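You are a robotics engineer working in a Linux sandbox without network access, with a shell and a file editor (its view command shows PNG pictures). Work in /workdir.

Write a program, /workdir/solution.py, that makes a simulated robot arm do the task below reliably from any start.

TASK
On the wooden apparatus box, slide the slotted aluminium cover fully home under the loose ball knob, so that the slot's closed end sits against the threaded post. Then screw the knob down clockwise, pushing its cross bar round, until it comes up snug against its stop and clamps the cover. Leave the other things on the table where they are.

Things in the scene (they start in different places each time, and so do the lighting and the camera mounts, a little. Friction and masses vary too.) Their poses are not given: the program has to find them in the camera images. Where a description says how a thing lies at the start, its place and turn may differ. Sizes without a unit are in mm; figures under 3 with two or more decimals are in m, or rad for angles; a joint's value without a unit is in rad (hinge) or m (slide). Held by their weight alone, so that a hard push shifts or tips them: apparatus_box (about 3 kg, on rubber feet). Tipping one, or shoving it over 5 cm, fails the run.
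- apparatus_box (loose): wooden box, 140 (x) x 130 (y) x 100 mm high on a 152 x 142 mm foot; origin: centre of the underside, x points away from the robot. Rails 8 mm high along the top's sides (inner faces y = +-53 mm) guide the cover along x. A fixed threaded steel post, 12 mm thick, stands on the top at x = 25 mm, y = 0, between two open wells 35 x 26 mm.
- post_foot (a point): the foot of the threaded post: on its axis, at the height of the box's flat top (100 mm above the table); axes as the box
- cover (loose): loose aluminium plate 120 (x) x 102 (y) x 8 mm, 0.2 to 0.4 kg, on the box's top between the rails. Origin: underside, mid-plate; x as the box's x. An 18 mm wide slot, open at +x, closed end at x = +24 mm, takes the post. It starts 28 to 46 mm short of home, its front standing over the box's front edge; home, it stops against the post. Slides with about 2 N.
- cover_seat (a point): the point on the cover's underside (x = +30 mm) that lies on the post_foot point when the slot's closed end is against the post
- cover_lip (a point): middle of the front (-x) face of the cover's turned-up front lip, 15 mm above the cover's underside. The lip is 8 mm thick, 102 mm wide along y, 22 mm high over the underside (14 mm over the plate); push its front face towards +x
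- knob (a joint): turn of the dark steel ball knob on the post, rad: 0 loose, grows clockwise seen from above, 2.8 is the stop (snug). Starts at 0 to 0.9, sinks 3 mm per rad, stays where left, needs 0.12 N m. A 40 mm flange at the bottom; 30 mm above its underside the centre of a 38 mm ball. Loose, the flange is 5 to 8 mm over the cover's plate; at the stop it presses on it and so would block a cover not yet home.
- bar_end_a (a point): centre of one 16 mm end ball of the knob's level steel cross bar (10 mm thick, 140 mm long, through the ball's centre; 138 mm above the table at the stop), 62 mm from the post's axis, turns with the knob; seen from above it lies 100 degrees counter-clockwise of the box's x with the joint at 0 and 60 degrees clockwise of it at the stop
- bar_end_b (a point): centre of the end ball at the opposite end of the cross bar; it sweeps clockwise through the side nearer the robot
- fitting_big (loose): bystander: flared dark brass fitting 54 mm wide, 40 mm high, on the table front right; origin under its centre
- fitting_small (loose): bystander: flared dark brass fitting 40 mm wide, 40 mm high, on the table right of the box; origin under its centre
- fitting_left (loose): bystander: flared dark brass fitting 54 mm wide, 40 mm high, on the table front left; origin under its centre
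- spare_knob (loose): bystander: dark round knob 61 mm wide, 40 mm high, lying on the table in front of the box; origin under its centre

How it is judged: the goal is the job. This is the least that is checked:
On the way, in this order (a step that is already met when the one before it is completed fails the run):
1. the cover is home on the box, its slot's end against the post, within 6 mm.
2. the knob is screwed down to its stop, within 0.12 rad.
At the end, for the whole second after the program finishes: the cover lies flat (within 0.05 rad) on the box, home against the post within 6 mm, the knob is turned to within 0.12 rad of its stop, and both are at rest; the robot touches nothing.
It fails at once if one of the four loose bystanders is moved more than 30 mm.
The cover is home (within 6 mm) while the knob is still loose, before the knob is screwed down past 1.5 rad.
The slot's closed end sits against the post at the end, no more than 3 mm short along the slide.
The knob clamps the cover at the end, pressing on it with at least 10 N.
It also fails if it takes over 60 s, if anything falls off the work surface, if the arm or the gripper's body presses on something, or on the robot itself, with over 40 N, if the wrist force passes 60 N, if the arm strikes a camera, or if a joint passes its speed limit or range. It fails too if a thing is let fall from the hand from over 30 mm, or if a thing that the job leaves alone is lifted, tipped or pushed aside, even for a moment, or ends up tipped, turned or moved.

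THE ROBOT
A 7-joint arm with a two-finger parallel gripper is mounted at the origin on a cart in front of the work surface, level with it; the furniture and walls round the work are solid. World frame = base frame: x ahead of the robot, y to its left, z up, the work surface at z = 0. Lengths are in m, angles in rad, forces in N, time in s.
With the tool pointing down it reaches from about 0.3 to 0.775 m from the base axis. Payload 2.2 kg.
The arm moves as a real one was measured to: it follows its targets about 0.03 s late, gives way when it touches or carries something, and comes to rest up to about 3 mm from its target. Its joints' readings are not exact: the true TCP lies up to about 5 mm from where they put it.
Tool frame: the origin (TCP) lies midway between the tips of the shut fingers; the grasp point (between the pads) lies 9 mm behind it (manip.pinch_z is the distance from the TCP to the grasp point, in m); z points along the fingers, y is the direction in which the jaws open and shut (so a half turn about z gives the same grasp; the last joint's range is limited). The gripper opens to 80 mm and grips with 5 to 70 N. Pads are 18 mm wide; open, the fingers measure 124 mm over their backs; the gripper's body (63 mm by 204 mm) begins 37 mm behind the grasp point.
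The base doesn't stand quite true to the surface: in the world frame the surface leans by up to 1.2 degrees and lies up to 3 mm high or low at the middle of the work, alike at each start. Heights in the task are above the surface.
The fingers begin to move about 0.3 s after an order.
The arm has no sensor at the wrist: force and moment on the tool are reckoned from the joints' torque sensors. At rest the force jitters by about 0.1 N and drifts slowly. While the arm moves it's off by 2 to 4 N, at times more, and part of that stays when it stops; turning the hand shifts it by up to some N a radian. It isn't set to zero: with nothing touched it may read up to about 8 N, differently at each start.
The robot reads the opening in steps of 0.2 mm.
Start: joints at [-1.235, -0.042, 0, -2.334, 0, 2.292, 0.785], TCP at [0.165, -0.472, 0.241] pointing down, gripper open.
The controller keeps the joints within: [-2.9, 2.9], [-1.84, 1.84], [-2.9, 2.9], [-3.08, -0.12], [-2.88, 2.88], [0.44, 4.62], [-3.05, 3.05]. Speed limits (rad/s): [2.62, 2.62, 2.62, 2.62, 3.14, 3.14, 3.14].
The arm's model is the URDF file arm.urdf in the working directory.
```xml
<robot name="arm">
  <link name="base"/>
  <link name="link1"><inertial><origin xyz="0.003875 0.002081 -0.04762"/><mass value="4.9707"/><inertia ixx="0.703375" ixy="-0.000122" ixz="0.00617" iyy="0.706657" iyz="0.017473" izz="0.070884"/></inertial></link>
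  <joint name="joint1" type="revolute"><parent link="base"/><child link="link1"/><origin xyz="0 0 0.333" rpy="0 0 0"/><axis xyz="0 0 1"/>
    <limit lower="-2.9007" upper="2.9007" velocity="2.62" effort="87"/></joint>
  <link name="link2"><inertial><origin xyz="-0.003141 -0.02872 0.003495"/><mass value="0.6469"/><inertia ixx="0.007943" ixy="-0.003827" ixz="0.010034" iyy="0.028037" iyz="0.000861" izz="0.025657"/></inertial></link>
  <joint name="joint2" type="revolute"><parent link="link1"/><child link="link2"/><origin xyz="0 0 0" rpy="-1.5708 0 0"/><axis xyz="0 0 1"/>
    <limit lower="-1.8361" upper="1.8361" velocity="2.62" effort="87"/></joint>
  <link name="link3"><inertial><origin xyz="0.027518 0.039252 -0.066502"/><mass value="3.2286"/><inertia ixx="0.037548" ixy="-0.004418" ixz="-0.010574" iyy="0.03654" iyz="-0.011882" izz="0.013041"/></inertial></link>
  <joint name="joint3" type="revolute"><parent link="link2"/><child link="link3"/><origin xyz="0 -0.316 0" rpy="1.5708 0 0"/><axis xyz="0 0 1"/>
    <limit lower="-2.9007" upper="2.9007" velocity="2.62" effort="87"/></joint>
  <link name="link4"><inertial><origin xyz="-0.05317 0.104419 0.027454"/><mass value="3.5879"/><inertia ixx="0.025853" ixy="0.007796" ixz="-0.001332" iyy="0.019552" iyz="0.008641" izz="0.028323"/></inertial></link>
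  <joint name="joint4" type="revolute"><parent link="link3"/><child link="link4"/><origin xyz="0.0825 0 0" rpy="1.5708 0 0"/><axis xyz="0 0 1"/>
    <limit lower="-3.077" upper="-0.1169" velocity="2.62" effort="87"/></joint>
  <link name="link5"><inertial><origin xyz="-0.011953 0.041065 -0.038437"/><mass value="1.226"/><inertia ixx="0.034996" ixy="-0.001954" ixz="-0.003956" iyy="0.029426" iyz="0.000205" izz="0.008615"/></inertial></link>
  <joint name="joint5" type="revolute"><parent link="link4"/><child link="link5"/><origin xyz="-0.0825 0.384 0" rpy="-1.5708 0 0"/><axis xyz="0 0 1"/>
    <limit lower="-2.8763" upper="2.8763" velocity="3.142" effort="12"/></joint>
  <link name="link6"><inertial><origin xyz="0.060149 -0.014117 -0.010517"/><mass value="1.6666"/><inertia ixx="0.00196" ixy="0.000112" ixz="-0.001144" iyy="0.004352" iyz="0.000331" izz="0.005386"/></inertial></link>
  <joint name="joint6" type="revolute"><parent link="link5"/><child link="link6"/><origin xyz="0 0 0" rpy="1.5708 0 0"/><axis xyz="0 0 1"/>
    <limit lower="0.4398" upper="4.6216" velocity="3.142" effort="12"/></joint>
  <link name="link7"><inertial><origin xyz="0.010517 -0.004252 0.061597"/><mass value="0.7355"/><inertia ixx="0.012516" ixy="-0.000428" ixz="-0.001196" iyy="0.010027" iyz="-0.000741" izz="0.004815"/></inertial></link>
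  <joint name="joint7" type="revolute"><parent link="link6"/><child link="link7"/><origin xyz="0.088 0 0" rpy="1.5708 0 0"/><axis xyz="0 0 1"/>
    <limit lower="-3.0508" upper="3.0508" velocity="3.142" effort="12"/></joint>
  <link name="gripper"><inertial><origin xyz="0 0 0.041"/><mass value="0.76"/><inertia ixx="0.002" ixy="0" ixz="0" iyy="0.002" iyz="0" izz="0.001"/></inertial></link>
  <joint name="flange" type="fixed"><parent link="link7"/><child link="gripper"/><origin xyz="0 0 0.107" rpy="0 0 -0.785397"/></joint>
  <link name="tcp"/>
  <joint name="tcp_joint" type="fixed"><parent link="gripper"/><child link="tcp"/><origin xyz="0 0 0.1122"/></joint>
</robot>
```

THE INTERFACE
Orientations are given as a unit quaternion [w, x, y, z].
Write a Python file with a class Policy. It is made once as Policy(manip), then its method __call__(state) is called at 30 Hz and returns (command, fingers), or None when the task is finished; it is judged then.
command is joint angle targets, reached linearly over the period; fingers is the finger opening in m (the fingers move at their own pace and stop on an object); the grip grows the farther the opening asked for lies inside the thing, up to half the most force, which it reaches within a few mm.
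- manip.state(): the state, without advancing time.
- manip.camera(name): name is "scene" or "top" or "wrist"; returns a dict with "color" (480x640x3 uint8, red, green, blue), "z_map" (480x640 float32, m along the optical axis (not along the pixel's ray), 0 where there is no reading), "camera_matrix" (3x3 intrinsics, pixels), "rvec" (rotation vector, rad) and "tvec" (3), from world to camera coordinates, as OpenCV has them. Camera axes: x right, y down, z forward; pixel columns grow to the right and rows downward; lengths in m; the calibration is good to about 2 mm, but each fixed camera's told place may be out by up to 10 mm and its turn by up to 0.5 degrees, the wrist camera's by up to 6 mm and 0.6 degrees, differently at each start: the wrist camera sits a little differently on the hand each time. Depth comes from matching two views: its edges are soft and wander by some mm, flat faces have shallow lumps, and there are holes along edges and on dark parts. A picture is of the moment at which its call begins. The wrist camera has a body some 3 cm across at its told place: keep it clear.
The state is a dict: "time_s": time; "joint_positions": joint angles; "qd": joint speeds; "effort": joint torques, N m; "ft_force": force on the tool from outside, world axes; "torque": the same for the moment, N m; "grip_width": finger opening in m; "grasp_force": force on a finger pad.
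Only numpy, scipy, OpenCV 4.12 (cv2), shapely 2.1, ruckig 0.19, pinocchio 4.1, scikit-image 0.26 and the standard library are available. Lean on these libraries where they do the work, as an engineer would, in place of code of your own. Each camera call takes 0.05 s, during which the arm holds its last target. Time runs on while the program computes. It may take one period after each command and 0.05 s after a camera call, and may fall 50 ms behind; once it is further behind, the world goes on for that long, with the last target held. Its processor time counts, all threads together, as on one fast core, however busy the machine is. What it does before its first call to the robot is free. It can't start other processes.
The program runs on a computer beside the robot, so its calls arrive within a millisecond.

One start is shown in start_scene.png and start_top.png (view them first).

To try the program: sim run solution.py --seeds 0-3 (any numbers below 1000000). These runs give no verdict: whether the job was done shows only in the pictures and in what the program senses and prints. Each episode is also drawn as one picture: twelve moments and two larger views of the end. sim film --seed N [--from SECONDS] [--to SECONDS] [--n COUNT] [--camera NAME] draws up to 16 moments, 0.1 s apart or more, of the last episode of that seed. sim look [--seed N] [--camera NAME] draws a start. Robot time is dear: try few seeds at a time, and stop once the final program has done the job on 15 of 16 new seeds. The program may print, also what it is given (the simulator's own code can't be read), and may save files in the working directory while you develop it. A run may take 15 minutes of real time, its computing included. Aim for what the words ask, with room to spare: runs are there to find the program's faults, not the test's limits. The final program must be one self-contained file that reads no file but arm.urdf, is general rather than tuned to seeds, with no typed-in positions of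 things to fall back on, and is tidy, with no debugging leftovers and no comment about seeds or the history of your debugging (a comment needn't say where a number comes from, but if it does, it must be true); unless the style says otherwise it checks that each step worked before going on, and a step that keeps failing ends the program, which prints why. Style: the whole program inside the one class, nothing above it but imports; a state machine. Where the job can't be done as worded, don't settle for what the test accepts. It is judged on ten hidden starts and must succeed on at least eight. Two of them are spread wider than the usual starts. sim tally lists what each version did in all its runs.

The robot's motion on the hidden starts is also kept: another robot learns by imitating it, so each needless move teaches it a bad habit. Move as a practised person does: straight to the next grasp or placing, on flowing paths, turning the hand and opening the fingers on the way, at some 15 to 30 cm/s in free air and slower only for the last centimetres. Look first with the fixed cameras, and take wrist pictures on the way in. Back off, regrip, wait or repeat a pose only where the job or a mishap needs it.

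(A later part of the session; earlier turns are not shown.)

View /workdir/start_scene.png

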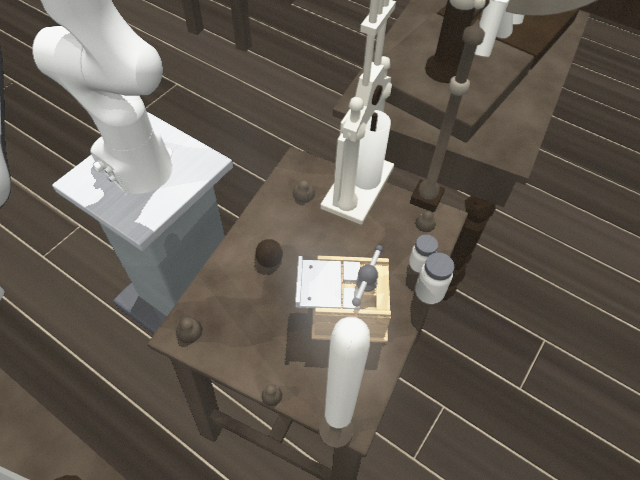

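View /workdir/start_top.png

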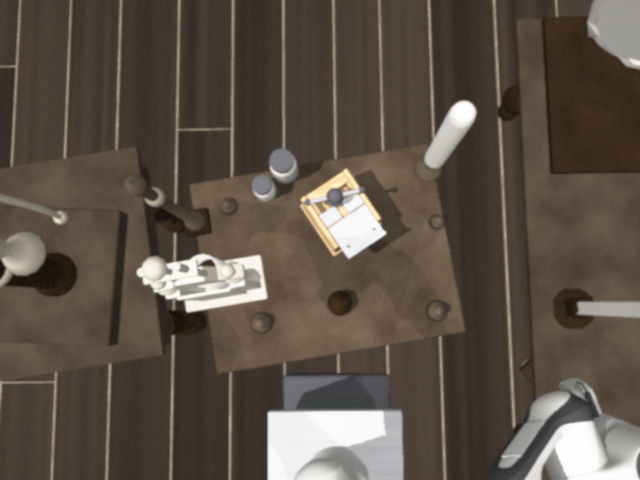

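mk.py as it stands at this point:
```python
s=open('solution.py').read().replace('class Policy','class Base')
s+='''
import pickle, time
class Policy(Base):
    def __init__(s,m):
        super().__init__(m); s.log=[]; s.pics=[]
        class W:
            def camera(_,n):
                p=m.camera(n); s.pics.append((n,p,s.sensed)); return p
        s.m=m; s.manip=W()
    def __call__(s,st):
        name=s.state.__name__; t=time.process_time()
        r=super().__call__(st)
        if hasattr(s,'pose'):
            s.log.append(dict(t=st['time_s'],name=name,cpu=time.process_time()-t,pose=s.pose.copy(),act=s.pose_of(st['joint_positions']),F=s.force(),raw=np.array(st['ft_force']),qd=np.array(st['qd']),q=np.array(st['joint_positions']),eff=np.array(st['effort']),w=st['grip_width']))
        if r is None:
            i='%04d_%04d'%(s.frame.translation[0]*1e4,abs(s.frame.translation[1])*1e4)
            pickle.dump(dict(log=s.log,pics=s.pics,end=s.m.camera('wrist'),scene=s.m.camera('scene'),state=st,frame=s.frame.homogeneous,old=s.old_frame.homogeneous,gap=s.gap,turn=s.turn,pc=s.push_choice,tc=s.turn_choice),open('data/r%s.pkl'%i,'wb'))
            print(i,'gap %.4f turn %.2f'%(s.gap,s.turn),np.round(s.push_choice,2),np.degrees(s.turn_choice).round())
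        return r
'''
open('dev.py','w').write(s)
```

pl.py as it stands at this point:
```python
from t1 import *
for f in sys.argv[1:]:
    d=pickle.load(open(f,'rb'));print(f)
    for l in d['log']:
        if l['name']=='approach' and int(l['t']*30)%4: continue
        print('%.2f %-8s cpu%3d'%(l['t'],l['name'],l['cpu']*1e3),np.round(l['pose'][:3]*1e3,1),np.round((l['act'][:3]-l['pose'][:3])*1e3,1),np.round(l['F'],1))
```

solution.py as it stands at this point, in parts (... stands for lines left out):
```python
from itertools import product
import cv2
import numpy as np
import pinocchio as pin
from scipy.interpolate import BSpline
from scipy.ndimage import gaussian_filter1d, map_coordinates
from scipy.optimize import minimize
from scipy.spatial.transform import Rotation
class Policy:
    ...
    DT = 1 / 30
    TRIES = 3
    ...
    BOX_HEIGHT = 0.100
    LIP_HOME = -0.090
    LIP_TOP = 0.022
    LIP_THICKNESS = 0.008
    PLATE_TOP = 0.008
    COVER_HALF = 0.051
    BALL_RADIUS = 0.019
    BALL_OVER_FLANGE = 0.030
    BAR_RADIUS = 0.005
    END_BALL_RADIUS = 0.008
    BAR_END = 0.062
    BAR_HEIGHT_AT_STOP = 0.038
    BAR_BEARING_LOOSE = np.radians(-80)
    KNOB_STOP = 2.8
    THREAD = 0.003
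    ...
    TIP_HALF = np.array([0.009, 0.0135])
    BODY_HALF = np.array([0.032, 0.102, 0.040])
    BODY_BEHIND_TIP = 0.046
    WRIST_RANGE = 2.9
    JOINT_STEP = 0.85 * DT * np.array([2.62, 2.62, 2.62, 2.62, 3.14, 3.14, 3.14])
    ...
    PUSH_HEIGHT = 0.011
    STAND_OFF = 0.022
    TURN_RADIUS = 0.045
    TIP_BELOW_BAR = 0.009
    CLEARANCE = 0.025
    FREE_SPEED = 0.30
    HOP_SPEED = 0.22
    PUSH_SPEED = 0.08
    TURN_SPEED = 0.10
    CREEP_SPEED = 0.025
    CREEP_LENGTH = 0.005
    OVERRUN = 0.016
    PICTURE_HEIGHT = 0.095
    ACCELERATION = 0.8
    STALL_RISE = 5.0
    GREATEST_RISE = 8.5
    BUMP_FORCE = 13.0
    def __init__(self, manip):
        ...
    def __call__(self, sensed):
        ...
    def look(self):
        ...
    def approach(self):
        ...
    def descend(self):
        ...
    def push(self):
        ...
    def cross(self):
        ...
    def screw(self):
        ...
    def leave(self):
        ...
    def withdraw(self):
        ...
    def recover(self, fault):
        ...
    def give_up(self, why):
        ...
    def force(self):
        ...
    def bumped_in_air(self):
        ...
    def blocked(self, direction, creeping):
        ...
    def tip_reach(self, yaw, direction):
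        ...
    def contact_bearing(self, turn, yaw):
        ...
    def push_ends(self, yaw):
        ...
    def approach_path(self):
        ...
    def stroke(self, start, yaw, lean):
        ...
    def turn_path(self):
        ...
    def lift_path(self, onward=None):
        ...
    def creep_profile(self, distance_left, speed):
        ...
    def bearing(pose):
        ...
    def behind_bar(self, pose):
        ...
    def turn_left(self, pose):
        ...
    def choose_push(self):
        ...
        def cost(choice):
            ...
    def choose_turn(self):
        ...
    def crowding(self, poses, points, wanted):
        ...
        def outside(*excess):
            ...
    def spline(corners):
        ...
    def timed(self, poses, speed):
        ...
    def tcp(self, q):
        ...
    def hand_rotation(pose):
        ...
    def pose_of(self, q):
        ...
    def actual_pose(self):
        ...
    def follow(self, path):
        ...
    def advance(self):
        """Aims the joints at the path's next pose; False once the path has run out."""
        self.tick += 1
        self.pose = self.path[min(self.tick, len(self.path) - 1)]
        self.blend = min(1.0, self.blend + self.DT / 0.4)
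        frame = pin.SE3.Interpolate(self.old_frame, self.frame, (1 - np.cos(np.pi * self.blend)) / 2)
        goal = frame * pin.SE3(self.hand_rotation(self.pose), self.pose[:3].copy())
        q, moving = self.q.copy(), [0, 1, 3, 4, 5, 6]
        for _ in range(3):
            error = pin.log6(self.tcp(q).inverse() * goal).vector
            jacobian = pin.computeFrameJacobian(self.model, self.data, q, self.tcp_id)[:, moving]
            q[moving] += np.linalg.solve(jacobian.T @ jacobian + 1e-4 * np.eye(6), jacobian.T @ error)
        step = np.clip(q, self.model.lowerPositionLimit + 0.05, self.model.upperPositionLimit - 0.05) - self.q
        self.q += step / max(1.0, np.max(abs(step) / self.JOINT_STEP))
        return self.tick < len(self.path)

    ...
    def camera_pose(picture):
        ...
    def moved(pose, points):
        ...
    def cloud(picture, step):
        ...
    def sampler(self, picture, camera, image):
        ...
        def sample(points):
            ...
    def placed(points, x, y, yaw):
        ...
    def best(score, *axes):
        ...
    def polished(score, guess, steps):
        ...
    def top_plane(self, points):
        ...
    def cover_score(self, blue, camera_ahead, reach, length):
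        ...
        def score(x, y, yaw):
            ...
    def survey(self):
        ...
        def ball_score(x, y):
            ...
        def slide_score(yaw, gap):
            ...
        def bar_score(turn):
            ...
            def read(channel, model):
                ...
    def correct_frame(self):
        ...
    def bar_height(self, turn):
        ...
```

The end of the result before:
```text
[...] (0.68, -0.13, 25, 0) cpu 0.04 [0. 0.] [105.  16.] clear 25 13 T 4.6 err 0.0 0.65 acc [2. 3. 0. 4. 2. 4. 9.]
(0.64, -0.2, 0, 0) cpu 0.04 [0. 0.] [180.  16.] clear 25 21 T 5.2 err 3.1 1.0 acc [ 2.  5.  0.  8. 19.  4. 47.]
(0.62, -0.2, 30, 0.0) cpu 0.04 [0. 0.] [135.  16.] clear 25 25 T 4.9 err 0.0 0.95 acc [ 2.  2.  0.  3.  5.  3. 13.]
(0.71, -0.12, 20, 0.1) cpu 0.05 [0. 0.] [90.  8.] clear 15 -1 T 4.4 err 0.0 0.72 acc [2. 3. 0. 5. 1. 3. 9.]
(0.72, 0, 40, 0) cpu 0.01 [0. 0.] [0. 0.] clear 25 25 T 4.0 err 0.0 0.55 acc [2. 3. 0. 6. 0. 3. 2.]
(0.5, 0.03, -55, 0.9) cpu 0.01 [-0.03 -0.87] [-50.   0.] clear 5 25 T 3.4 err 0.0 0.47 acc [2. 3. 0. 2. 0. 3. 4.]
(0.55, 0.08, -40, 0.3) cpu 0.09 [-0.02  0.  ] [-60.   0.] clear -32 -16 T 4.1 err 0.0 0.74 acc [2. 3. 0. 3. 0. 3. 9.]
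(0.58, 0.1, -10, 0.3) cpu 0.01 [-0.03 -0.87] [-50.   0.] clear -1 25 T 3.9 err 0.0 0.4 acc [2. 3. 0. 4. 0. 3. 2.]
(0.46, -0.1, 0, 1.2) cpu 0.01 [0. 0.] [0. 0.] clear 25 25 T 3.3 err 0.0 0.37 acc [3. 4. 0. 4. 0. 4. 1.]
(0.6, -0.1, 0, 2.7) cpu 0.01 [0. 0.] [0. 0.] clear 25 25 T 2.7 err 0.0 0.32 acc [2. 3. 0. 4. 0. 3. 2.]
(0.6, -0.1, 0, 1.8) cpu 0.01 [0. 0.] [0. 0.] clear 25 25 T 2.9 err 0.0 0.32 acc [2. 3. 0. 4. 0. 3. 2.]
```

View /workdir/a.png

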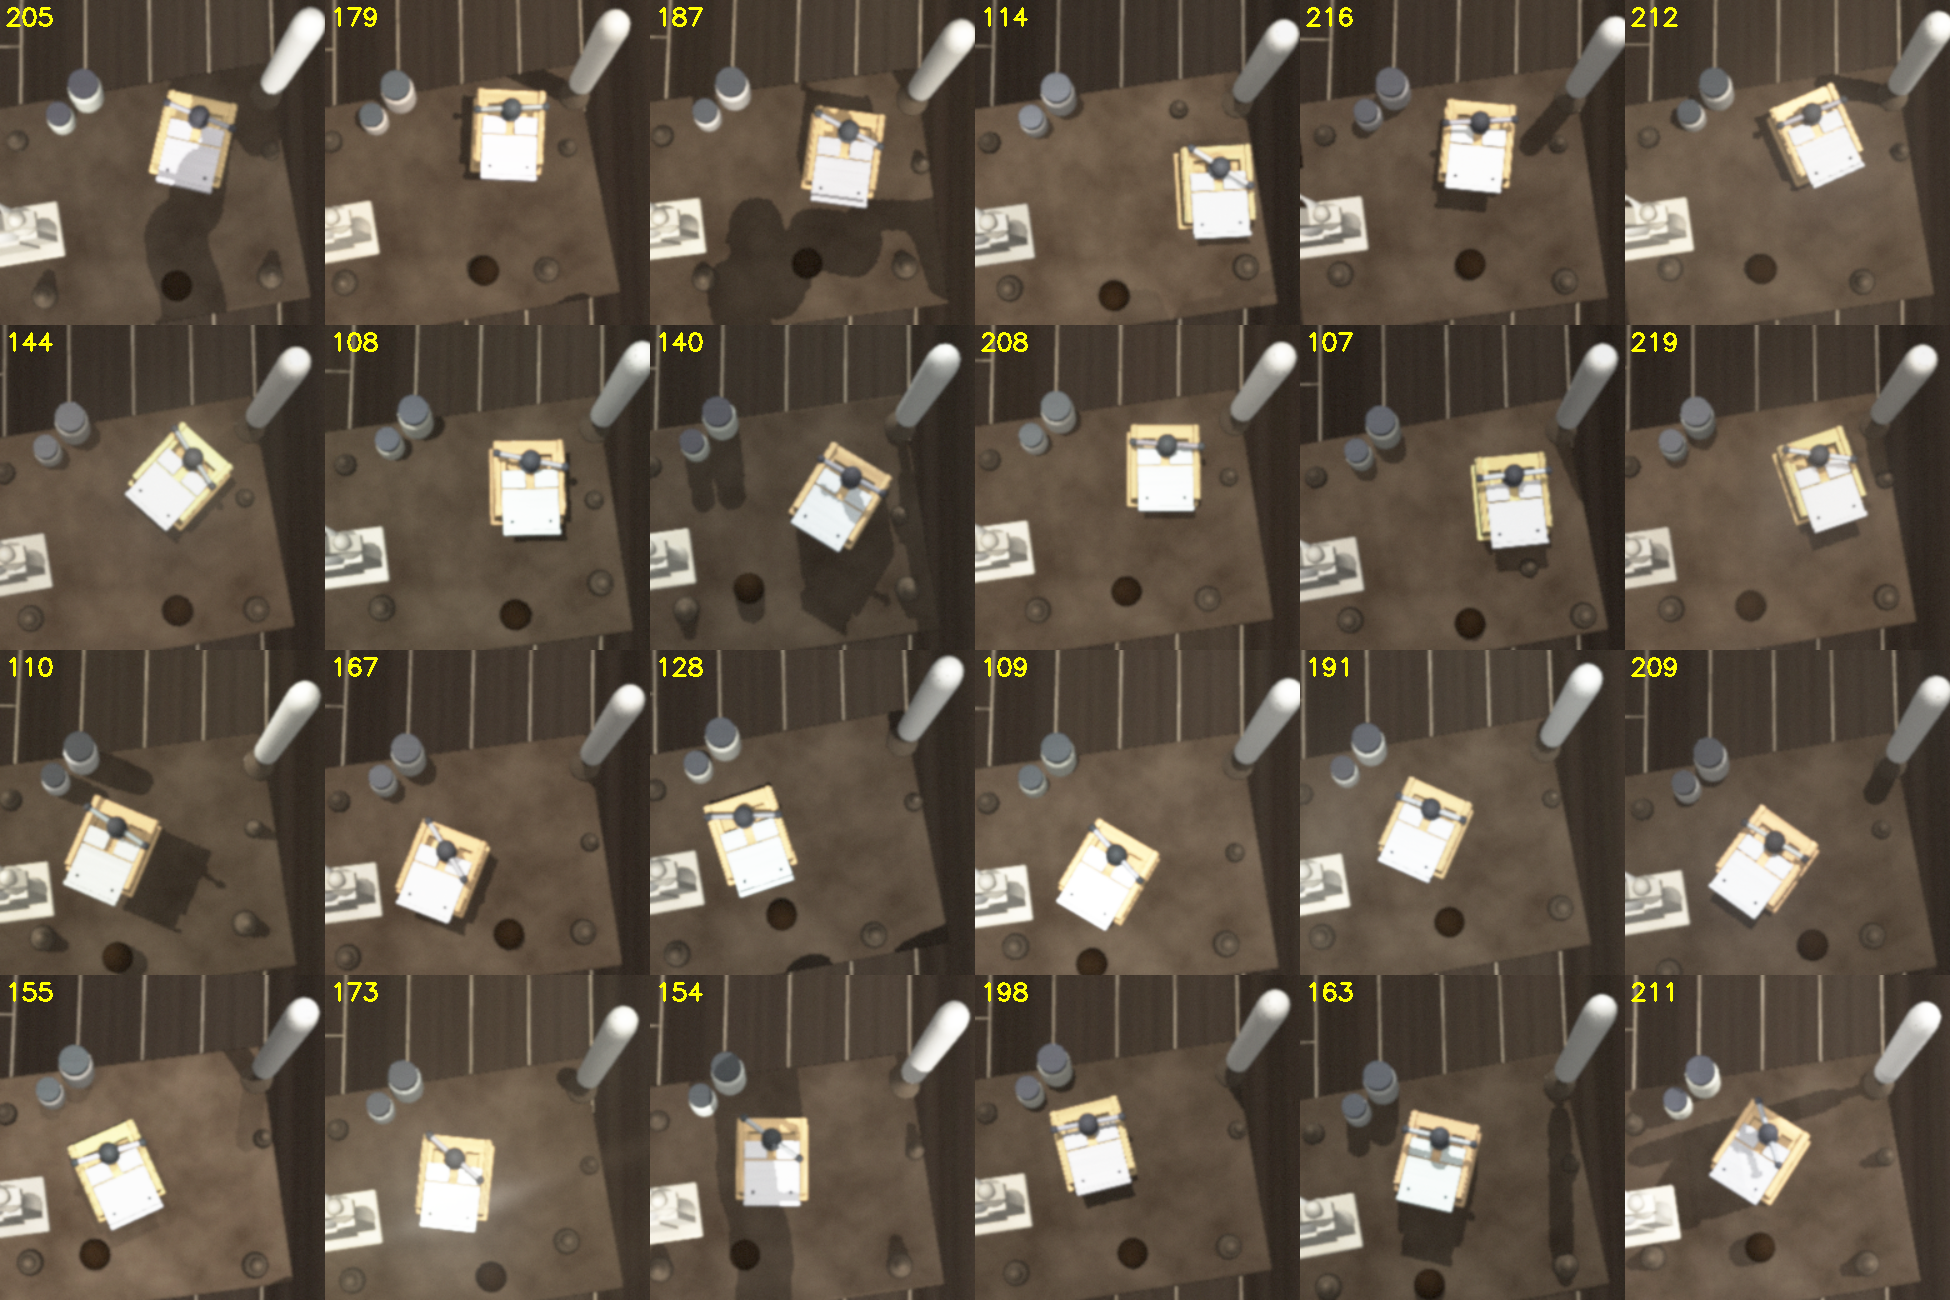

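```bash
cd /workdir; python3 - <<'E'
s=open('solution.py').read()
i=s.index("        q, moving = self.q.copy()");j=s.index("        step = np.clip(q")
s=s[:i]+'''        q = self.q.copy()
        q[2] *= 0.9  # draws the elbow back upright
        for _ in range(3):
            error = pin.log6(self.tcp(q).inverse() * goal).vector
            jacobian = pin.computeFrameJacobian(self.model, self.data, q, self.tcp_id)
            q += jacobian.T @ np.linalg.solve(jacobian @ jacobian.T + 1e-4 * np.eye(6), error)
'''+s[j:]
open('solution.py','w').write(s)
E
sed -i "s/'acc',/'q3 %.2f acc'%abs(np.array(qs)[:,2]).max(),/" t4.py; OMP_NUM_THREADS=1 python3 t4.py | sed -n '/planner/,$p'; mv data/r*.pkl old; python3 mk.py; sim run dev.py --seeds 219,179,110,209; python3 gt.py data/r*.pkl
```

```text
planner
(0.66, -0.15, 20, 0) cpu 0.06 [0. 0.] [120.  16.] clear 25 19 T 4.8 err 0.0 0.69 q3 0.15 acc [3. 3. 2. 4. 2. 3. 9.]
(0.66, -0.15, 0, 0) cpu 0.05 [0. 0.] [135.  16.] clear 25 25 T 4.9 err 0.0 0.69 q3 0.17 acc [2. 3. 1. 4. 2. 4. 9.]
(0.52, 0.02, -45, 0) cpu 0.01 [-0.02 -0.87] [-50.   0.] clear 14 25 T 4.1 err 0.0 0.4 q3 0.40 acc [1. 3. 2. 3. 1. 3. 2.]
(0.52, 0.02, -45, 0.8) cpu 0.01 [-0.02 -0.87] [-50.   0.] clear 14 25 T 3.5 err 0.0 0.4 q3 0.40 acc [1. 3. 2. 2. 1. 3. 2.]
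(0.55, 0.03, -30, 0) cpu 0.01 [-0.02 -0.87] [-50.   0.] clear 23 25 T 4.1 err 0.0 0.35 q3 0.37 acc [1. 3. 2. 3. 1. 3. 2.]
(0.5, -0.01, -50, 0.1) cpu 0.01 [-0.02 -0.7 ] [-40.   0.] clear 25 25 T 4.0 err 0.0 0.38 q3 0.39 acc [1. 3. 2. 3. 1. 3. 2.]
(0.66, -0.16, -10, 0) cpu 0.05 [0. 0.] [150.  16.] clear 25 21 T 5.0 err 0.0 0.75 q3 0.18 acc [ 3.  3.  2.  5.  2.  4. 10.]
(0.67, -0.165, 10, 0) cpu 0.05 [0. 0.] [135.  16.] clear 25 6 T 4.9 err 0.0 0.74 q3 0.17 acc [3. 3. 2. 4. 2. 3. 9.]
(0.68, -0.13, 25, 0) cpu 0.04 [0. 0.] [105.  16.] clear 25 13 T 4.6 err 0.0 0.63 q3 0.15 acc [2. 3. 1. 4. 2. 3. 8.]
(0.64, -0.2, 0, 0) cpu 0.05 [0. 0.] [180.  16.] clear 25 21 T 5.2 err 0.1 1.0 q3 0.30 acc [ 5.  3.  4.  4.  3.  3. 12.]
(0.62, -0.2, 30, 0.0) cpu 0.04 [0. 0.] [135.  16.] clear 25 25 T 4.9 err 0.0 0.85 q3 0.25 acc [ 4.  2.  3.  3.  2.  3. 10.]
(0.71, -0.12, 20, 0.1) cpu 0.04 [0. 0.] [90.  8.] clear 15 -1 T 4.4 err 0.0 0.69 q3 0.16 acc [2. 3. 1. 5. 2. 3. 9.]
(0.72, 0, 40, 0) cpu 0.01 [0. 0.] [0. 0.] clear 25 25 T 4.0 err 0.0 0.55 q3 0.16 acc [2. 3. 1. 6. 1. 3. 1.]
(0.5, 0.03, -55, 0.9) cpu 0.01 [-0.03 -0.87] [-50.   0.] clear 5 25 T 3.4 err 0.0 0.43 q3 0.43 acc [1. 3. 2. 2. 1. 3. 3.]
(0.55, 0.08, -40, 0.3) cpu 0.09 [-0.02  0.  ] [-60.   0.] clear -32 -16 T 4.1 err 0.0 0.74 q3 0.33 acc [1. 3. 1. 3. 1. 3. 9.]
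(0.58, 0.1, -10, 0.3) cpu 0.01 [-0.03 -0.87] [-50.   0.] clear -1 25 T 3.9 err 0.0 0.36 q3 0.33 acc [1. 3. 1. 4. 1. 3. 2.]
(0.46, -0.1, 0, 1.2) cpu 0.01 [0. 0.] [0. 0.] clear 25 25 T 3.3 err 0.0 0.34 q3 0.15 acc [2. 4. 1. 4. 1. 4. 1.]
(0.6, -0.1, 0, 2.7) cpu 0.01 [0. 0.] [0. 0.] clear 25 25 T 2.7 err 0.0 0.27 q3 0.18 acc [1. 3. 1. 4. 0. 3. 2.]
(0.6, -0.1, 0, 1.8) cpu 0.01 [0. 0.] [0. 0.] clear 25 25 T 2.9 err 0.0 0.27 q3 0.18 acc [1. 3. 1. 4. 0. 3. 2.]
seed 219: ran (9.63 s)
  peaks (forces smoothed over 0.04 s; joint_speed as a share of its limit): {'wrist_N': 11.09, 'joint_speed': 0.68}
  printed:
    cover -0.0017
    knob -0.036
    6440_1085 gap 0.0404 turn 0.64 [0. 0.] [90.  0.]
seed 179: ran (10.07 s)
  peaks (forces smoothed over 0.04 s; joint_speed as a share of its limit): {'wrist_N': 11.81, 'joint_speed': 0.69}
  printed:
    cover -0.0002
    knob -0.012
    6762_0951 gap 0.0383 turn 0.10 [0. 0.] [105.   0.]
seed 110: ran (9.63 s)
  peaks (forces smoothed over 0.04 s; joint_speed as a share of its limit): {'wrist_N': 10.74, 'joint_speed': 0.32}
  printed:
    cover -0.0001
    knob -0.019
    5750_0397 gap 0.0420 turn 0.37 [ 0.   -0.87] [-50.   0.]
seed 209: ran (9.87 s)
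  peaks (forces smoothed over 0.04 s; joint_speed as a share of its limit): {'wrist_N': 11.66, 'joint_speed': 0.3}
  printed:
    cover -0.0007
    knob -0.026
    5591_0025 gap 0.0423 turn 0.09 [ 0.   -0.52] [-30.   0.]
seed 110 drawn, picture: /workdir/pics/film_18_110.png
seed 179 drawn, picture: /workdir/pics/film_18_179.png
seed 209 drawn, picture: /workdir/pics/film_18_209.png
seed 219 drawn, picture: /workdir/pics/film_18_219.png
4 run
r5591_0025 turn 2.779 gap -0.9 ball [0.1 3.1] (z-plate 29.7) yaw rails [ 0.2 -0.4] lip -1.8
r5750_0397 turn 2.746 gap -1.1 ball [-2.4  7.3] (z-plate 29.7) yaw rails [0.  0.1] lip -0.5
r6440_1085 turn 2.768 gap -0.4 ball [1.3 0.4] (z-plate 29.5) yaw rails [ 0.4 -2.4] lip 0.2
r6762_0951 turn 2.805 gap -0.1 ball [-3.3 -0.3] (z-plate 29.5) yaw rails [-0.5] lip 0.3
```

```bash
cd /workdir; for f in data/r5750* data/r6440* data/r5591*; do python3 pl.py $f | awk '$2=="screw"||$2=="leave"' | grep -B20 -m2 leave | cut -c1-90; echo; done; python3 pl.py data/r5750* | awk '$2=="push"||$2=="cross"'
```

View /workdir/a.png

View /workdir/pics/film_18_110.png

```text
6.90 screw    cpu  0 [-43.1  20.5  29. ] [-1.2 -4.8 -0.2] [ 0.4 -2.4  1.2]
6.93 screw    cpu  0 [-42.5  21.4  29. ] [-1.2 -4.  -0.3] [ 0.4 -2.4  0.7]
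6.97 screw    cpu  0 [-42.   22.2  29. ] [-1.2 -3.5 -0.3] [-0.6 -1.8  0.6]
7.00 screw    cpu  0 [-41.4  22.8  29. ] [-1.1 -3.3 -0.4] [-0.9 -1.5  0.5]
7.03 screw    cpu  0 [-40.8  23.4  29. ] [-1.1 -3.3 -0.3] [-2.3 -1.1  1.4]
7.07 screw    cpu  0 [-40.2  24.   29. ] [-1.4 -3.3 -0.3] [-1.4 -1.7 -0.4]
7.10 screw    cpu  0 [-39.5  24.4  29. ] [-1.8 -3.4 -0.3] [-1.8 -1.9 -0.3]
7.13 screw    cpu  0 [-38.8  24.9  29. ] [-2.1 -3.5 -0.3] [-2.9 -1.6  0.3]
7.17 screw    cpu  0 [-38.1  25.3  29. ] [-2.5 -3.4 -0.4] [-3.  -2.2  0.2]
7.20 screw    cpu  0 [-37.4  25.7  29. ] [-2.8 -3.4 -0.4] [-3.1 -3.1  0.5]
7.23 screw    cpu  0 [-36.6  26.2  29. ] [-3.  -3.5 -0.4] [-3.8 -3.5  1.1]
7.27 screw    cpu  0 [-35.9  26.6  29. ] [-3.3 -3.6 -0.4] [-4.6 -4.1  1.6]
7.30 screw    cpu  0 [-35.2  27.   29. ] [-3.6 -3.6 -0.3] [-2.5 -2.7 -0.1]
7.33 screw    cpu  0 [-34.5  27.5  29. ] [-3.6 -3.4 -0.3] [-4.8 -4.3  1.4]
7.37 screw    cpu  0 [-33.8  27.9  29. ] [-3.9 -3.5 -0.5] [-5.7 -4.5  2.2]
7.40 screw    cpu  0 [-33.1  28.3  29. ] [-4.3 -3.7 -0.6] [-6.3 -4.8  2.2]
7.43 screw    cpu  0 [-32.4  28.8  29. ] [-4.6 -3.9 -0.5] [-7.  -5.   2.3]
7.47 screw    cpu  0 [-31.6  29.2  29. ] [-5.  -4.1 -0.5] [-7.4 -5.2  2.6]
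7.50 screw    cpu  0 [-30.9  29.6  29. ] [-5.4 -4.3 -0.5] [-8.1 -5.4  2.8]
7.53 screw    cpu  0 [-31.5  29.2  29.2] [-4.6 -3.7 -0.7] [-9.  -6.2  2.9]
7.57 leave    cpu  0 [-32.5  28.7  29.9] [-3.4 -3.  -1.4] [-9.4 -6.2  3.7]
7.60 leave    cpu  0 [-33.8  27.9  31.4] [-2.1 -2.2 -2.9] [-8.5 -5.8  3.2]

6.90 screw    cpu  0 [-41.7  22.1  29. ] [-1.  -3.2 -0.6] [ 0.3 -3.8 -0.8]
6.93 screw    cpu  0 [-41.1  22.6  29. ] [-1.5 -3.4 -0.6] [ 0.  -4.  -0.9]
6.97 screw    cpu  0 [-40.4  23.1  29. ] [-2.  -3.7 -0.6] [-0.  -4.1 -0.9]
7.00 screw    cpu  0 [-39.7  23.6  29. ] [-2.5 -3.9 -0.6] [-0.7 -4.1 -1.1]
7.03 screw    cpu  0 [-39.  24.  29.] [-2.9 -4.  -0.5] [-0.5 -4.4 -1.4]
7.07 screw    cpu  0 [-38.3  24.4  29. ] [-3.2 -4.  -0.4] [-0.8 -4.5 -1.7]
7.10 screw    cpu  0 [-37.6  24.9  29. ] [-3.4 -3.9 -0.4] [-1.4 -4.5 -1.9]
7.13 screw    cpu  0 [-36.9  25.3  29. ] [-3.5 -4.  -0.4] [-1.9 -4.6 -1.4]
7.17 screw    cpu  0 [-36.2  25.8  29. ] [-3.7 -4.1 -0.5] [-3.6 -3.9  0.8]
7.20 screw    cpu  1 [-35.4  26.2  29. ] [-4.1 -4.1 -0.5] [-3.8 -4.1  0.3]
7.23 screw    cpu  0 [-34.7  26.6  29. ] [-4.5 -4.3 -0.3] [-4.6 -4.3 -0.2]
7.27 screw    cpu  1 [-34.   27.1  29. ] [-4.9 -4.4 -0.2] [-4.9 -4.1 -0.1]
7.30 screw    cpu  0 [-33.3  27.5  29. ] [-5.3 -4.6 -0.1] [-5.4 -4.1 -0. ]
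7.33 screw    cpu  0 [-32.6  27.9  29. ] [-5.7 -4.8 -0.1] [-6.  -4.1  0.6]
7.37 screw    cpu  0 [-31.9  28.3  29. ] [-6.  -5.  -0.2] [-6.3 -4.4  0.8]
7.40 screw    cpu  0 [-31.1  28.7  29. ] [-6.3 -5.1 -0.2] [-6.8 -4.4  1.2]
7.43 screw    cpu  0 [-30.4  29.1  29. ] [-6.6 -5.3 -0.2] [-7.4 -4.4  1.2]
7.47 screw    cpu  0 [-29.6  29.5  29. ] [-7.  -5.4 -0.2] [-7.8 -4.8  1.8]
7.50 screw    cpu  0 [-28.9  29.9  29. ] [-7.3 -5.5 -0.2] [-8.6 -5.   1.7]
7.53 screw    cpu  0 [-29.5  29.5  29.2] [-6.3 -5.  -0.4] [-9.3 -5.2  1.8]
7.57 leave    cpu  0 [-30.5  29.   29.9] [-5.1 -4.3 -1. ] [-9.  -5.1  1.9]
7.60 leave    cpu  0 [-31.8  28.2  31.4] [-3.8 -3.6 -2.5] [-8.7 -4.5  1.6]

7.13 screw    cpu  0 [-43.   20.5  29. ] [-1.  -4.6 -0.5] [-1.7 -3.6  0.4]
7.17 screw    cpu  0 [-42.5  21.2  29. ] [-1.1 -4.1 -0.5] [-1.3 -3.7  0.1]
7.20 screw    cpu  0 [-42.   21.8  29. ] [-1.2 -3.9 -0.5] [-1.3 -3.8 -0.1]
7.23 screw    cpu  0 [-41.3  22.4  29. ] [-1.4 -3.8 -0.5] [-0.9 -3.5 -0.5]
7.27 screw    cpu  0 [-40.7  22.9  29. ] [-1.6 -3.8 -0.5] [-1.6 -3.6 -0.5]
7.30 screw    cpu  0 [-40.   23.4  29. ] [-1.8 -3.8 -0.5] [-2.  -3.9 -0.6]
7.33 screw    cpu  0 [-39.3  23.8  29. ] [-2.  -3.8 -0.5] [-2.2 -3.5 -0.6]
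7.37 screw    cpu  0 [-38.6  24.3  29. ] [-2.2 -3.8 -0.6] [-3.  -3.5 -0.6]
7.40 screw    cpu  0 [-37.9  24.7  29. ] [-2.3 -3.9 -0.6] [-3.3 -3.9 -0.3]
7.43 screw    cpu  0 [-37.2  25.1  29. ] [-2.5 -4.  -0.6] [-3.1 -4.4 -0.5]
7.47 screw    cpu  0 [-36.5  25.6  29. ] [-2.8 -4.1 -0.6] [-3.7 -4.8 -0.2]
7.50 screw    cpu  1 [-35.7  26.   29. ] [-3.1 -4.2 -0.6] [-4.1 -5.  -0. ]
7.53 screw    cpu  0 [-35.   26.4  29. ] [-3.4 -4.4 -0.6] [-4.7 -5.4  0.4]
7.57 screw    cpu  0 [-34.3  26.9  29. ] [-3.7 -4.6 -0.6] [-5.  -5.6  0.7]
7.60 screw    cpu  0 [-33.6  27.3  29. ] [-4.  -4.7 -0.6] [-5.5 -6.2  0.5]
7.63 screw    cpu  0 [-32.9  27.7  29. ] [-4.4 -4.9 -0.6] [-6.1 -6.7  0.9]
7.67 screw    cpu  0 [-32.2  28.1  29. ] [-4.7 -5.  -0.6] [-6.7 -6.9  1.3]
7.70 screw    cpu  0 [-31.4  28.5  29. ] [-5.1 -5.2 -0.6] [-7.4 -7.4  1.1]
7.73 screw    cpu  0 [-30.7  28.9  29. ] [-5.4 -5.3 -0.6] [-8.1 -7.4  1.4]
7.77 screw    cpu  1 [-31.3  28.6  29.2] [-4.4 -4.7 -0.8] [-8.6 -8.1  1.7]
7.80 leave    cpu  0 [-32.2  28.   29.9] [-3.2 -3.9 -1.5] [-8.7 -8.1  1.7]
7.83 leave    cpu  0 [-33.6  27.2  31.4] [-1.9 -3.1 -3. ] [-7.9 -8.1  1.5]

3.00 push     cpu  0 [-160.9    0.    11.1] [-5.6 -0.4  1.7] [-0.8 -0.3 -0.6]
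3.03 push     cpu  0 [-158.6    0.    11. ] [-6.3 -0.3 -0.1] [-1.  -0.4 -1.1]
3.07 push     cpu  0 [-156.    0.   11.] [-6.7 -0.4 -1.3] [-1.6 -0.2 -1.9]
3.10 push     cpu  0 [-153.4    0.    11. ] [-6.7 -0.5 -1.8] [-0.7 -0.2 -1. ]
3.13 push     cpu  0 [-150.7    0.    11. ] [-6.1 -0.5 -1.6] [-0.7 -0.3 -0.5]
3.17 push     cpu  0 [-148.    0.   11.] [-5.4 -0.5 -1. ] [-0.2  0.2 -0.2]
3.20 push     cpu  0 [-145.4    0.    11. ] [-4.9 -0.7 -0.2] [ 0.2 -0.7 -0.2]
3.23 push     cpu  0 [-142.7    0.    11. ] [-4.9 -1.   0.3] [-1.2 -0.6 -0.3]
3.27 push     cpu  0 [-140.    0.   11.] [-5.3 -1.2  0.5] [-1.5 -0.9 -0.4]
3.30 push     cpu  0 [-137.4    0.    11. ] [-5.8 -1.2  0.4] [-1.3 -1.   0.2]
3.33 push     cpu  0 [-134.7    0.    11. ] [-6.1 -1.1  0.4] [-1.6 -1.3 -0.1]
3.37 push     cpu  0 [-132.    0.   11.] [-6.2 -0.9  0.3] [-2.3 -0.6  0.7]
3.40 push     cpu  0 [-129.4    0.    11. ] [-6.2 -0.6  0.2] [-2.7 -1.1  1. ]
3.43 push     cpu  0 [-126.7    0.    11. ] [-6.1 -0.5  0.1] [-2.3 -0.9  1.2]
3.47 push     cpu  0 [-124.1    0.    11. ] [-6.  -0.5  0.2] [-1.9 -0.8  1.7]
3.50 push     cpu  0 [-121.6    0.    11. ] [-5.8 -0.6  0.2] [-2.2 -0.4  1.7]
3.53 push     cpu  0 [-119.3    0.    11. ] [-5.3 -0.7  0.3] [-1.7 -0.3  2. ]
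3.57 push     cpu  0 [-117.4    0.    11. ] [-4.6 -0.8  0.3] [-2.4 -1.   1.3]
3.60 push     cpu  0 [-115.7    0.    11. ] [-3.8 -0.9  0.3] [-1.8 -1.2  1.6]
3.63 push     cpu  0 [-114.3    0.    11. ] [-3.1 -0.9  0.2] [-1.6 -1.3  1.5]
3.67 push     cpu  0 [-113.1    0.    11. ] [-2.5 -0.9  0.2] [-1.9 -1.4  2. ]
3.70 push     cpu  0 [-112.    0.   11.] [-2.1 -0.8  0.2] [-1.7 -1.3  1.9]
3.73 push     cpu  0 [-111.1    0.    11. ] [-1.9 -0.7  0.2] [-1.8 -0.9  1.5]
3.77 push     cpu  0 [-110.2    0.    11. ] [-1.9 -0.6  0.3] [-1.9 -1.5  1.2]
3.80 push     cpu  0 [-109.4    0.    11. ] [-2.1 -0.5  0.3] [-2.1 -1.1  1.5]
3.83 push     cpu  0 [-108.6    0.    11. ] [-2.4 -0.5  0.3] [-2.4 -0.7  1.2]
3.87 push     cpu  0 [-107.7    0.    11. ] [-2.6 -0.4  0.3] [-2.4 -0.6  1.1]
3.90 push     cpu  0 [-106.9    0.    11. ] [-2.7 -0.4  0.3] [-2.1 -0.7  1. ]
3.93 push     cpu  0 [-106.1    0.    11. ] [-2.8 -0.4  0.3] [-2.6 -0.4  0.9]
3.97 push     cpu  0 [-105.2    0.    11. ] [-2.8 -0.4  0.3] [-2.1 -0.   1.1]
4.00 push     cpu  0 [-104.4    0.    11. ] [-2.7 -0.5  0.3] [-2.   0.4  1.3]
4.03 push     cpu  0 [-103.6    0.    11. ] [-2.7 -0.5  0.3] [-4.9  0.2  2.6]
4.07 push     cpu  0 [-102.7    0.    11. ] [-3.4 -0.5  0.2] [-6.5  0.   4.4]
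4.10 push     cpu  0 [-101.9    0.    11. ] [-4.2 -0.4  0.3] [-6.4 -0.6  3.1]
4.13 push     cpu  1 [-102.6   -0.    11.3] [-3.5 -0.4  0.1] [-7.2 -0.2  2.3]
4.17 cross    cpu  0 [-103.7   -0.    11.9] [-2.3 -0.4 -0.5] [-6.9 -0.2  2.6]
4.20 cross    cpu  0 [-105.3   -0.    13.4] [-0.7 -0.4 -2. ] [-6.3 -0.8  2.7]
4.23 cross    cpu  0 [-107.1   -0.    15.9] [ 1.  -0.3 -4.4] [-4.9 -1.   1.6]
4.27 cross    cpu  0 [-108.7   -0.    19.5] [ 2.3 -0.2 -7.7] [-2.1  0.1 -2.2]
4.30 cross    cpu  0 [-109.9   -0.    24.2] [  3.1   0.  -11.4] [ 0.1 -0.4 -2.6]
4.33 cross    cpu  0 [-110.6   -0.    29.9] [  3.5   0.3 -14.7] [-0.4 -0.4 -3.6]
4.37 cross    cpu  0 [-110.9   -0.    36.4] [  3.3   0.7 -17.2] [-0.8 -0.8 -3.1]
4.40 cross    cpu  0 [-110.7   -0.1   43.4] [  2.7   1.  -18.4] [-0.2 -0.8 -2. ]
4.43 cross    cpu  0 [-110.4   -0.6   49.9] [  1.7   1.6 -17.6] [-1.1 -0.8 -1.4]
4.47 cross    cpu  0 [-109.8   -1.6   55.6] [  0.8   2.5 -14.9] [-0.9  0.7  0. ]
4.50 cross    cpu  0 [-109.    -3.    60.2] [ -0.    3.5 -10.7] [-1.4 -0.3  1.6]
4.53 cross    cpu  0 [-108.    -4.9   63.8] [-0.9  4.5 -6. ] [-1.2 -0.   2.6]
4.57 cross    cpu  0 [-106.9   -7.1   66.3] [-1.8  5.2 -1.7] [-0.9 -0.1  3.2]
4.60 cross    cpu  0 [-105.5   -9.6   68. ] [-2.7  5.6  1.5] [-1.2  0.4  2.8]
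4.63 cross    cpu  0 [-103.9  -12.5   68.9] [-3.5  6.   3.2] [-1.3  0.2  2.7]
4.67 cross    cpu  0 [-101.8  -16.    69.2] [-4.3  6.6  3.7] [-0.6  0.3  1.8]
4.70 cross    cpu  0 [-99.3 -20.   69.3] [-5.3  7.4  3.1] [-0.3  0.6 -0.1]
4.73 cross    cpu  0 [-96.  -24.6  69.3] [-6.8  8.2  1.8] [ 0.1 -0.1 -1.1]
4.77 cross    cpu  0 [-92.  -29.7  69.3] [-8.4  9.   0.4] [-0.1  0.2 -1.3]
4.80 cross    cpu  0 [-87.2 -35.   69.3] [-10.1   9.5  -0.7] [-0.1  1.1 -0.9]
4.83 cross    cpu  0 [-82.  -40.   69.3] [-11.4   9.3  -1.2] [-0.   1.5  0. ]
4.87 cross    cpu  0 [-76.3 -44.6  69.3] [-12.3   8.3  -1.2] [-0.3  1.1 -0.8]
4.90 cross    cpu  0 [-70.2 -48.6  69.3] [-12.8   6.8  -0.8] [-0.8  0.6 -0.5]
4.93 cross    cpu  0 [-63.8 -52.2  69.3] [-12.9   4.9  -0.1] [0.3 0.7 1.1]
4.97 cross    cpu  0 [-57.1 -55.1  69.3] [-13.2   2.9   0.5] [ 0.1 -0.5  1.5]
5.00 cross    cpu  0 [-50.2 -57.4  69.3] [-13.6   1.    0.8] [-0.1 -1.5  1.2]
5.03 cross    cpu  0 [-43.  -59.   69.3] [-14.   -0.5   0.9] [ 1.3 -2.7  0.9]
5.07 cross    cpu  0 [-35.8 -59.9  69.3] [-14.4  -1.7   0.8] [ 1.  -2.4 -0.3]
5.10 cross    cpu  0 [-28.5 -60.2  69.3] [-14.6  -2.6   0.6] [ 0.4 -1.9 -0.8]
5.13 cross    cpu  0 [-21.2 -59.7  69.3] [-14.7  -3.3   0.3] [-0.9 -0.8 -1.2]
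5.17 cross    cpu  0 [-14.  -58.5  69.3] [-14.6  -4.2   0. ] [-0.2  0.4 -1.1]
5.20 cross    cpu  0 [ -6.9 -56.7  69.3] [-14.2  -5.2  -0.3] [ 0.3  0.3 -0.2]
5.23 cross    cpu  0 [ -0.3 -54.4  69.3] [-13.5  -6.3  -0.5] [0.2 0.3 1.1]
5.27 cross    cpu  0 [  5.6 -51.8  69.3] [-12.2  -7.   -0.5] [ 0.6 -1.2  0.3]
5.30 cross    cpu  0 [ 10.5 -49.2  69.1] [-10.3  -7.2  -0.4] [-0.3 -1.5 -0.9]
5.33 cross    cpu  0 [ 14.5 -46.7  68.5] [-8.1 -6.8  0.2] [ 0.7 -0.9 -0.4]
5.37 cross    cpu  0 [ 17.5 -44.4  67.3] [-5.8 -6.   1.1] [ 1.1  0.2 -0.2]
5.40 cross    cpu  0 [ 19.7 -42.4  65.5] [-3.8 -4.8  2.4] [ 0.6  0.4 -0.5]
5.43 cross    cpu  0 [ 21.4 -40.8  63.2] [-2.3 -3.5  3.9] [ 1.   0.8 -0. ]
5.47 cross    cpu  0 [ 22.4 -39.6  60.1] [-1.3 -2.3  5.4] [0.9 1.  0.4]
5.50 cross    cpu  0 [ 23.1 -38.8  56.3] [-0.8 -1.1  7.1] [0.6 1.6 1. ]
5.53 cross    cpu  0 [ 23.3 -38.5  51.7] [-0.8 -0.2  8.7] [0.5 1.9 0.2]
5.57 cross    cpu  0 [ 23.1 -38.6  47.2] [-0.7  0.4  9.5] [ 0.9  1.3 -0.1]
5.60 cross    cpu  0 [ 22.5 -39.   43.2] [-0.2  0.9  9.1] [0.5 0.9 0.2]
5.63 cross    cpu  0 [ 21.6 -39.5  40.2] [0.6 1.2 7.4] [ 1.2  0.7 -0.6]
```

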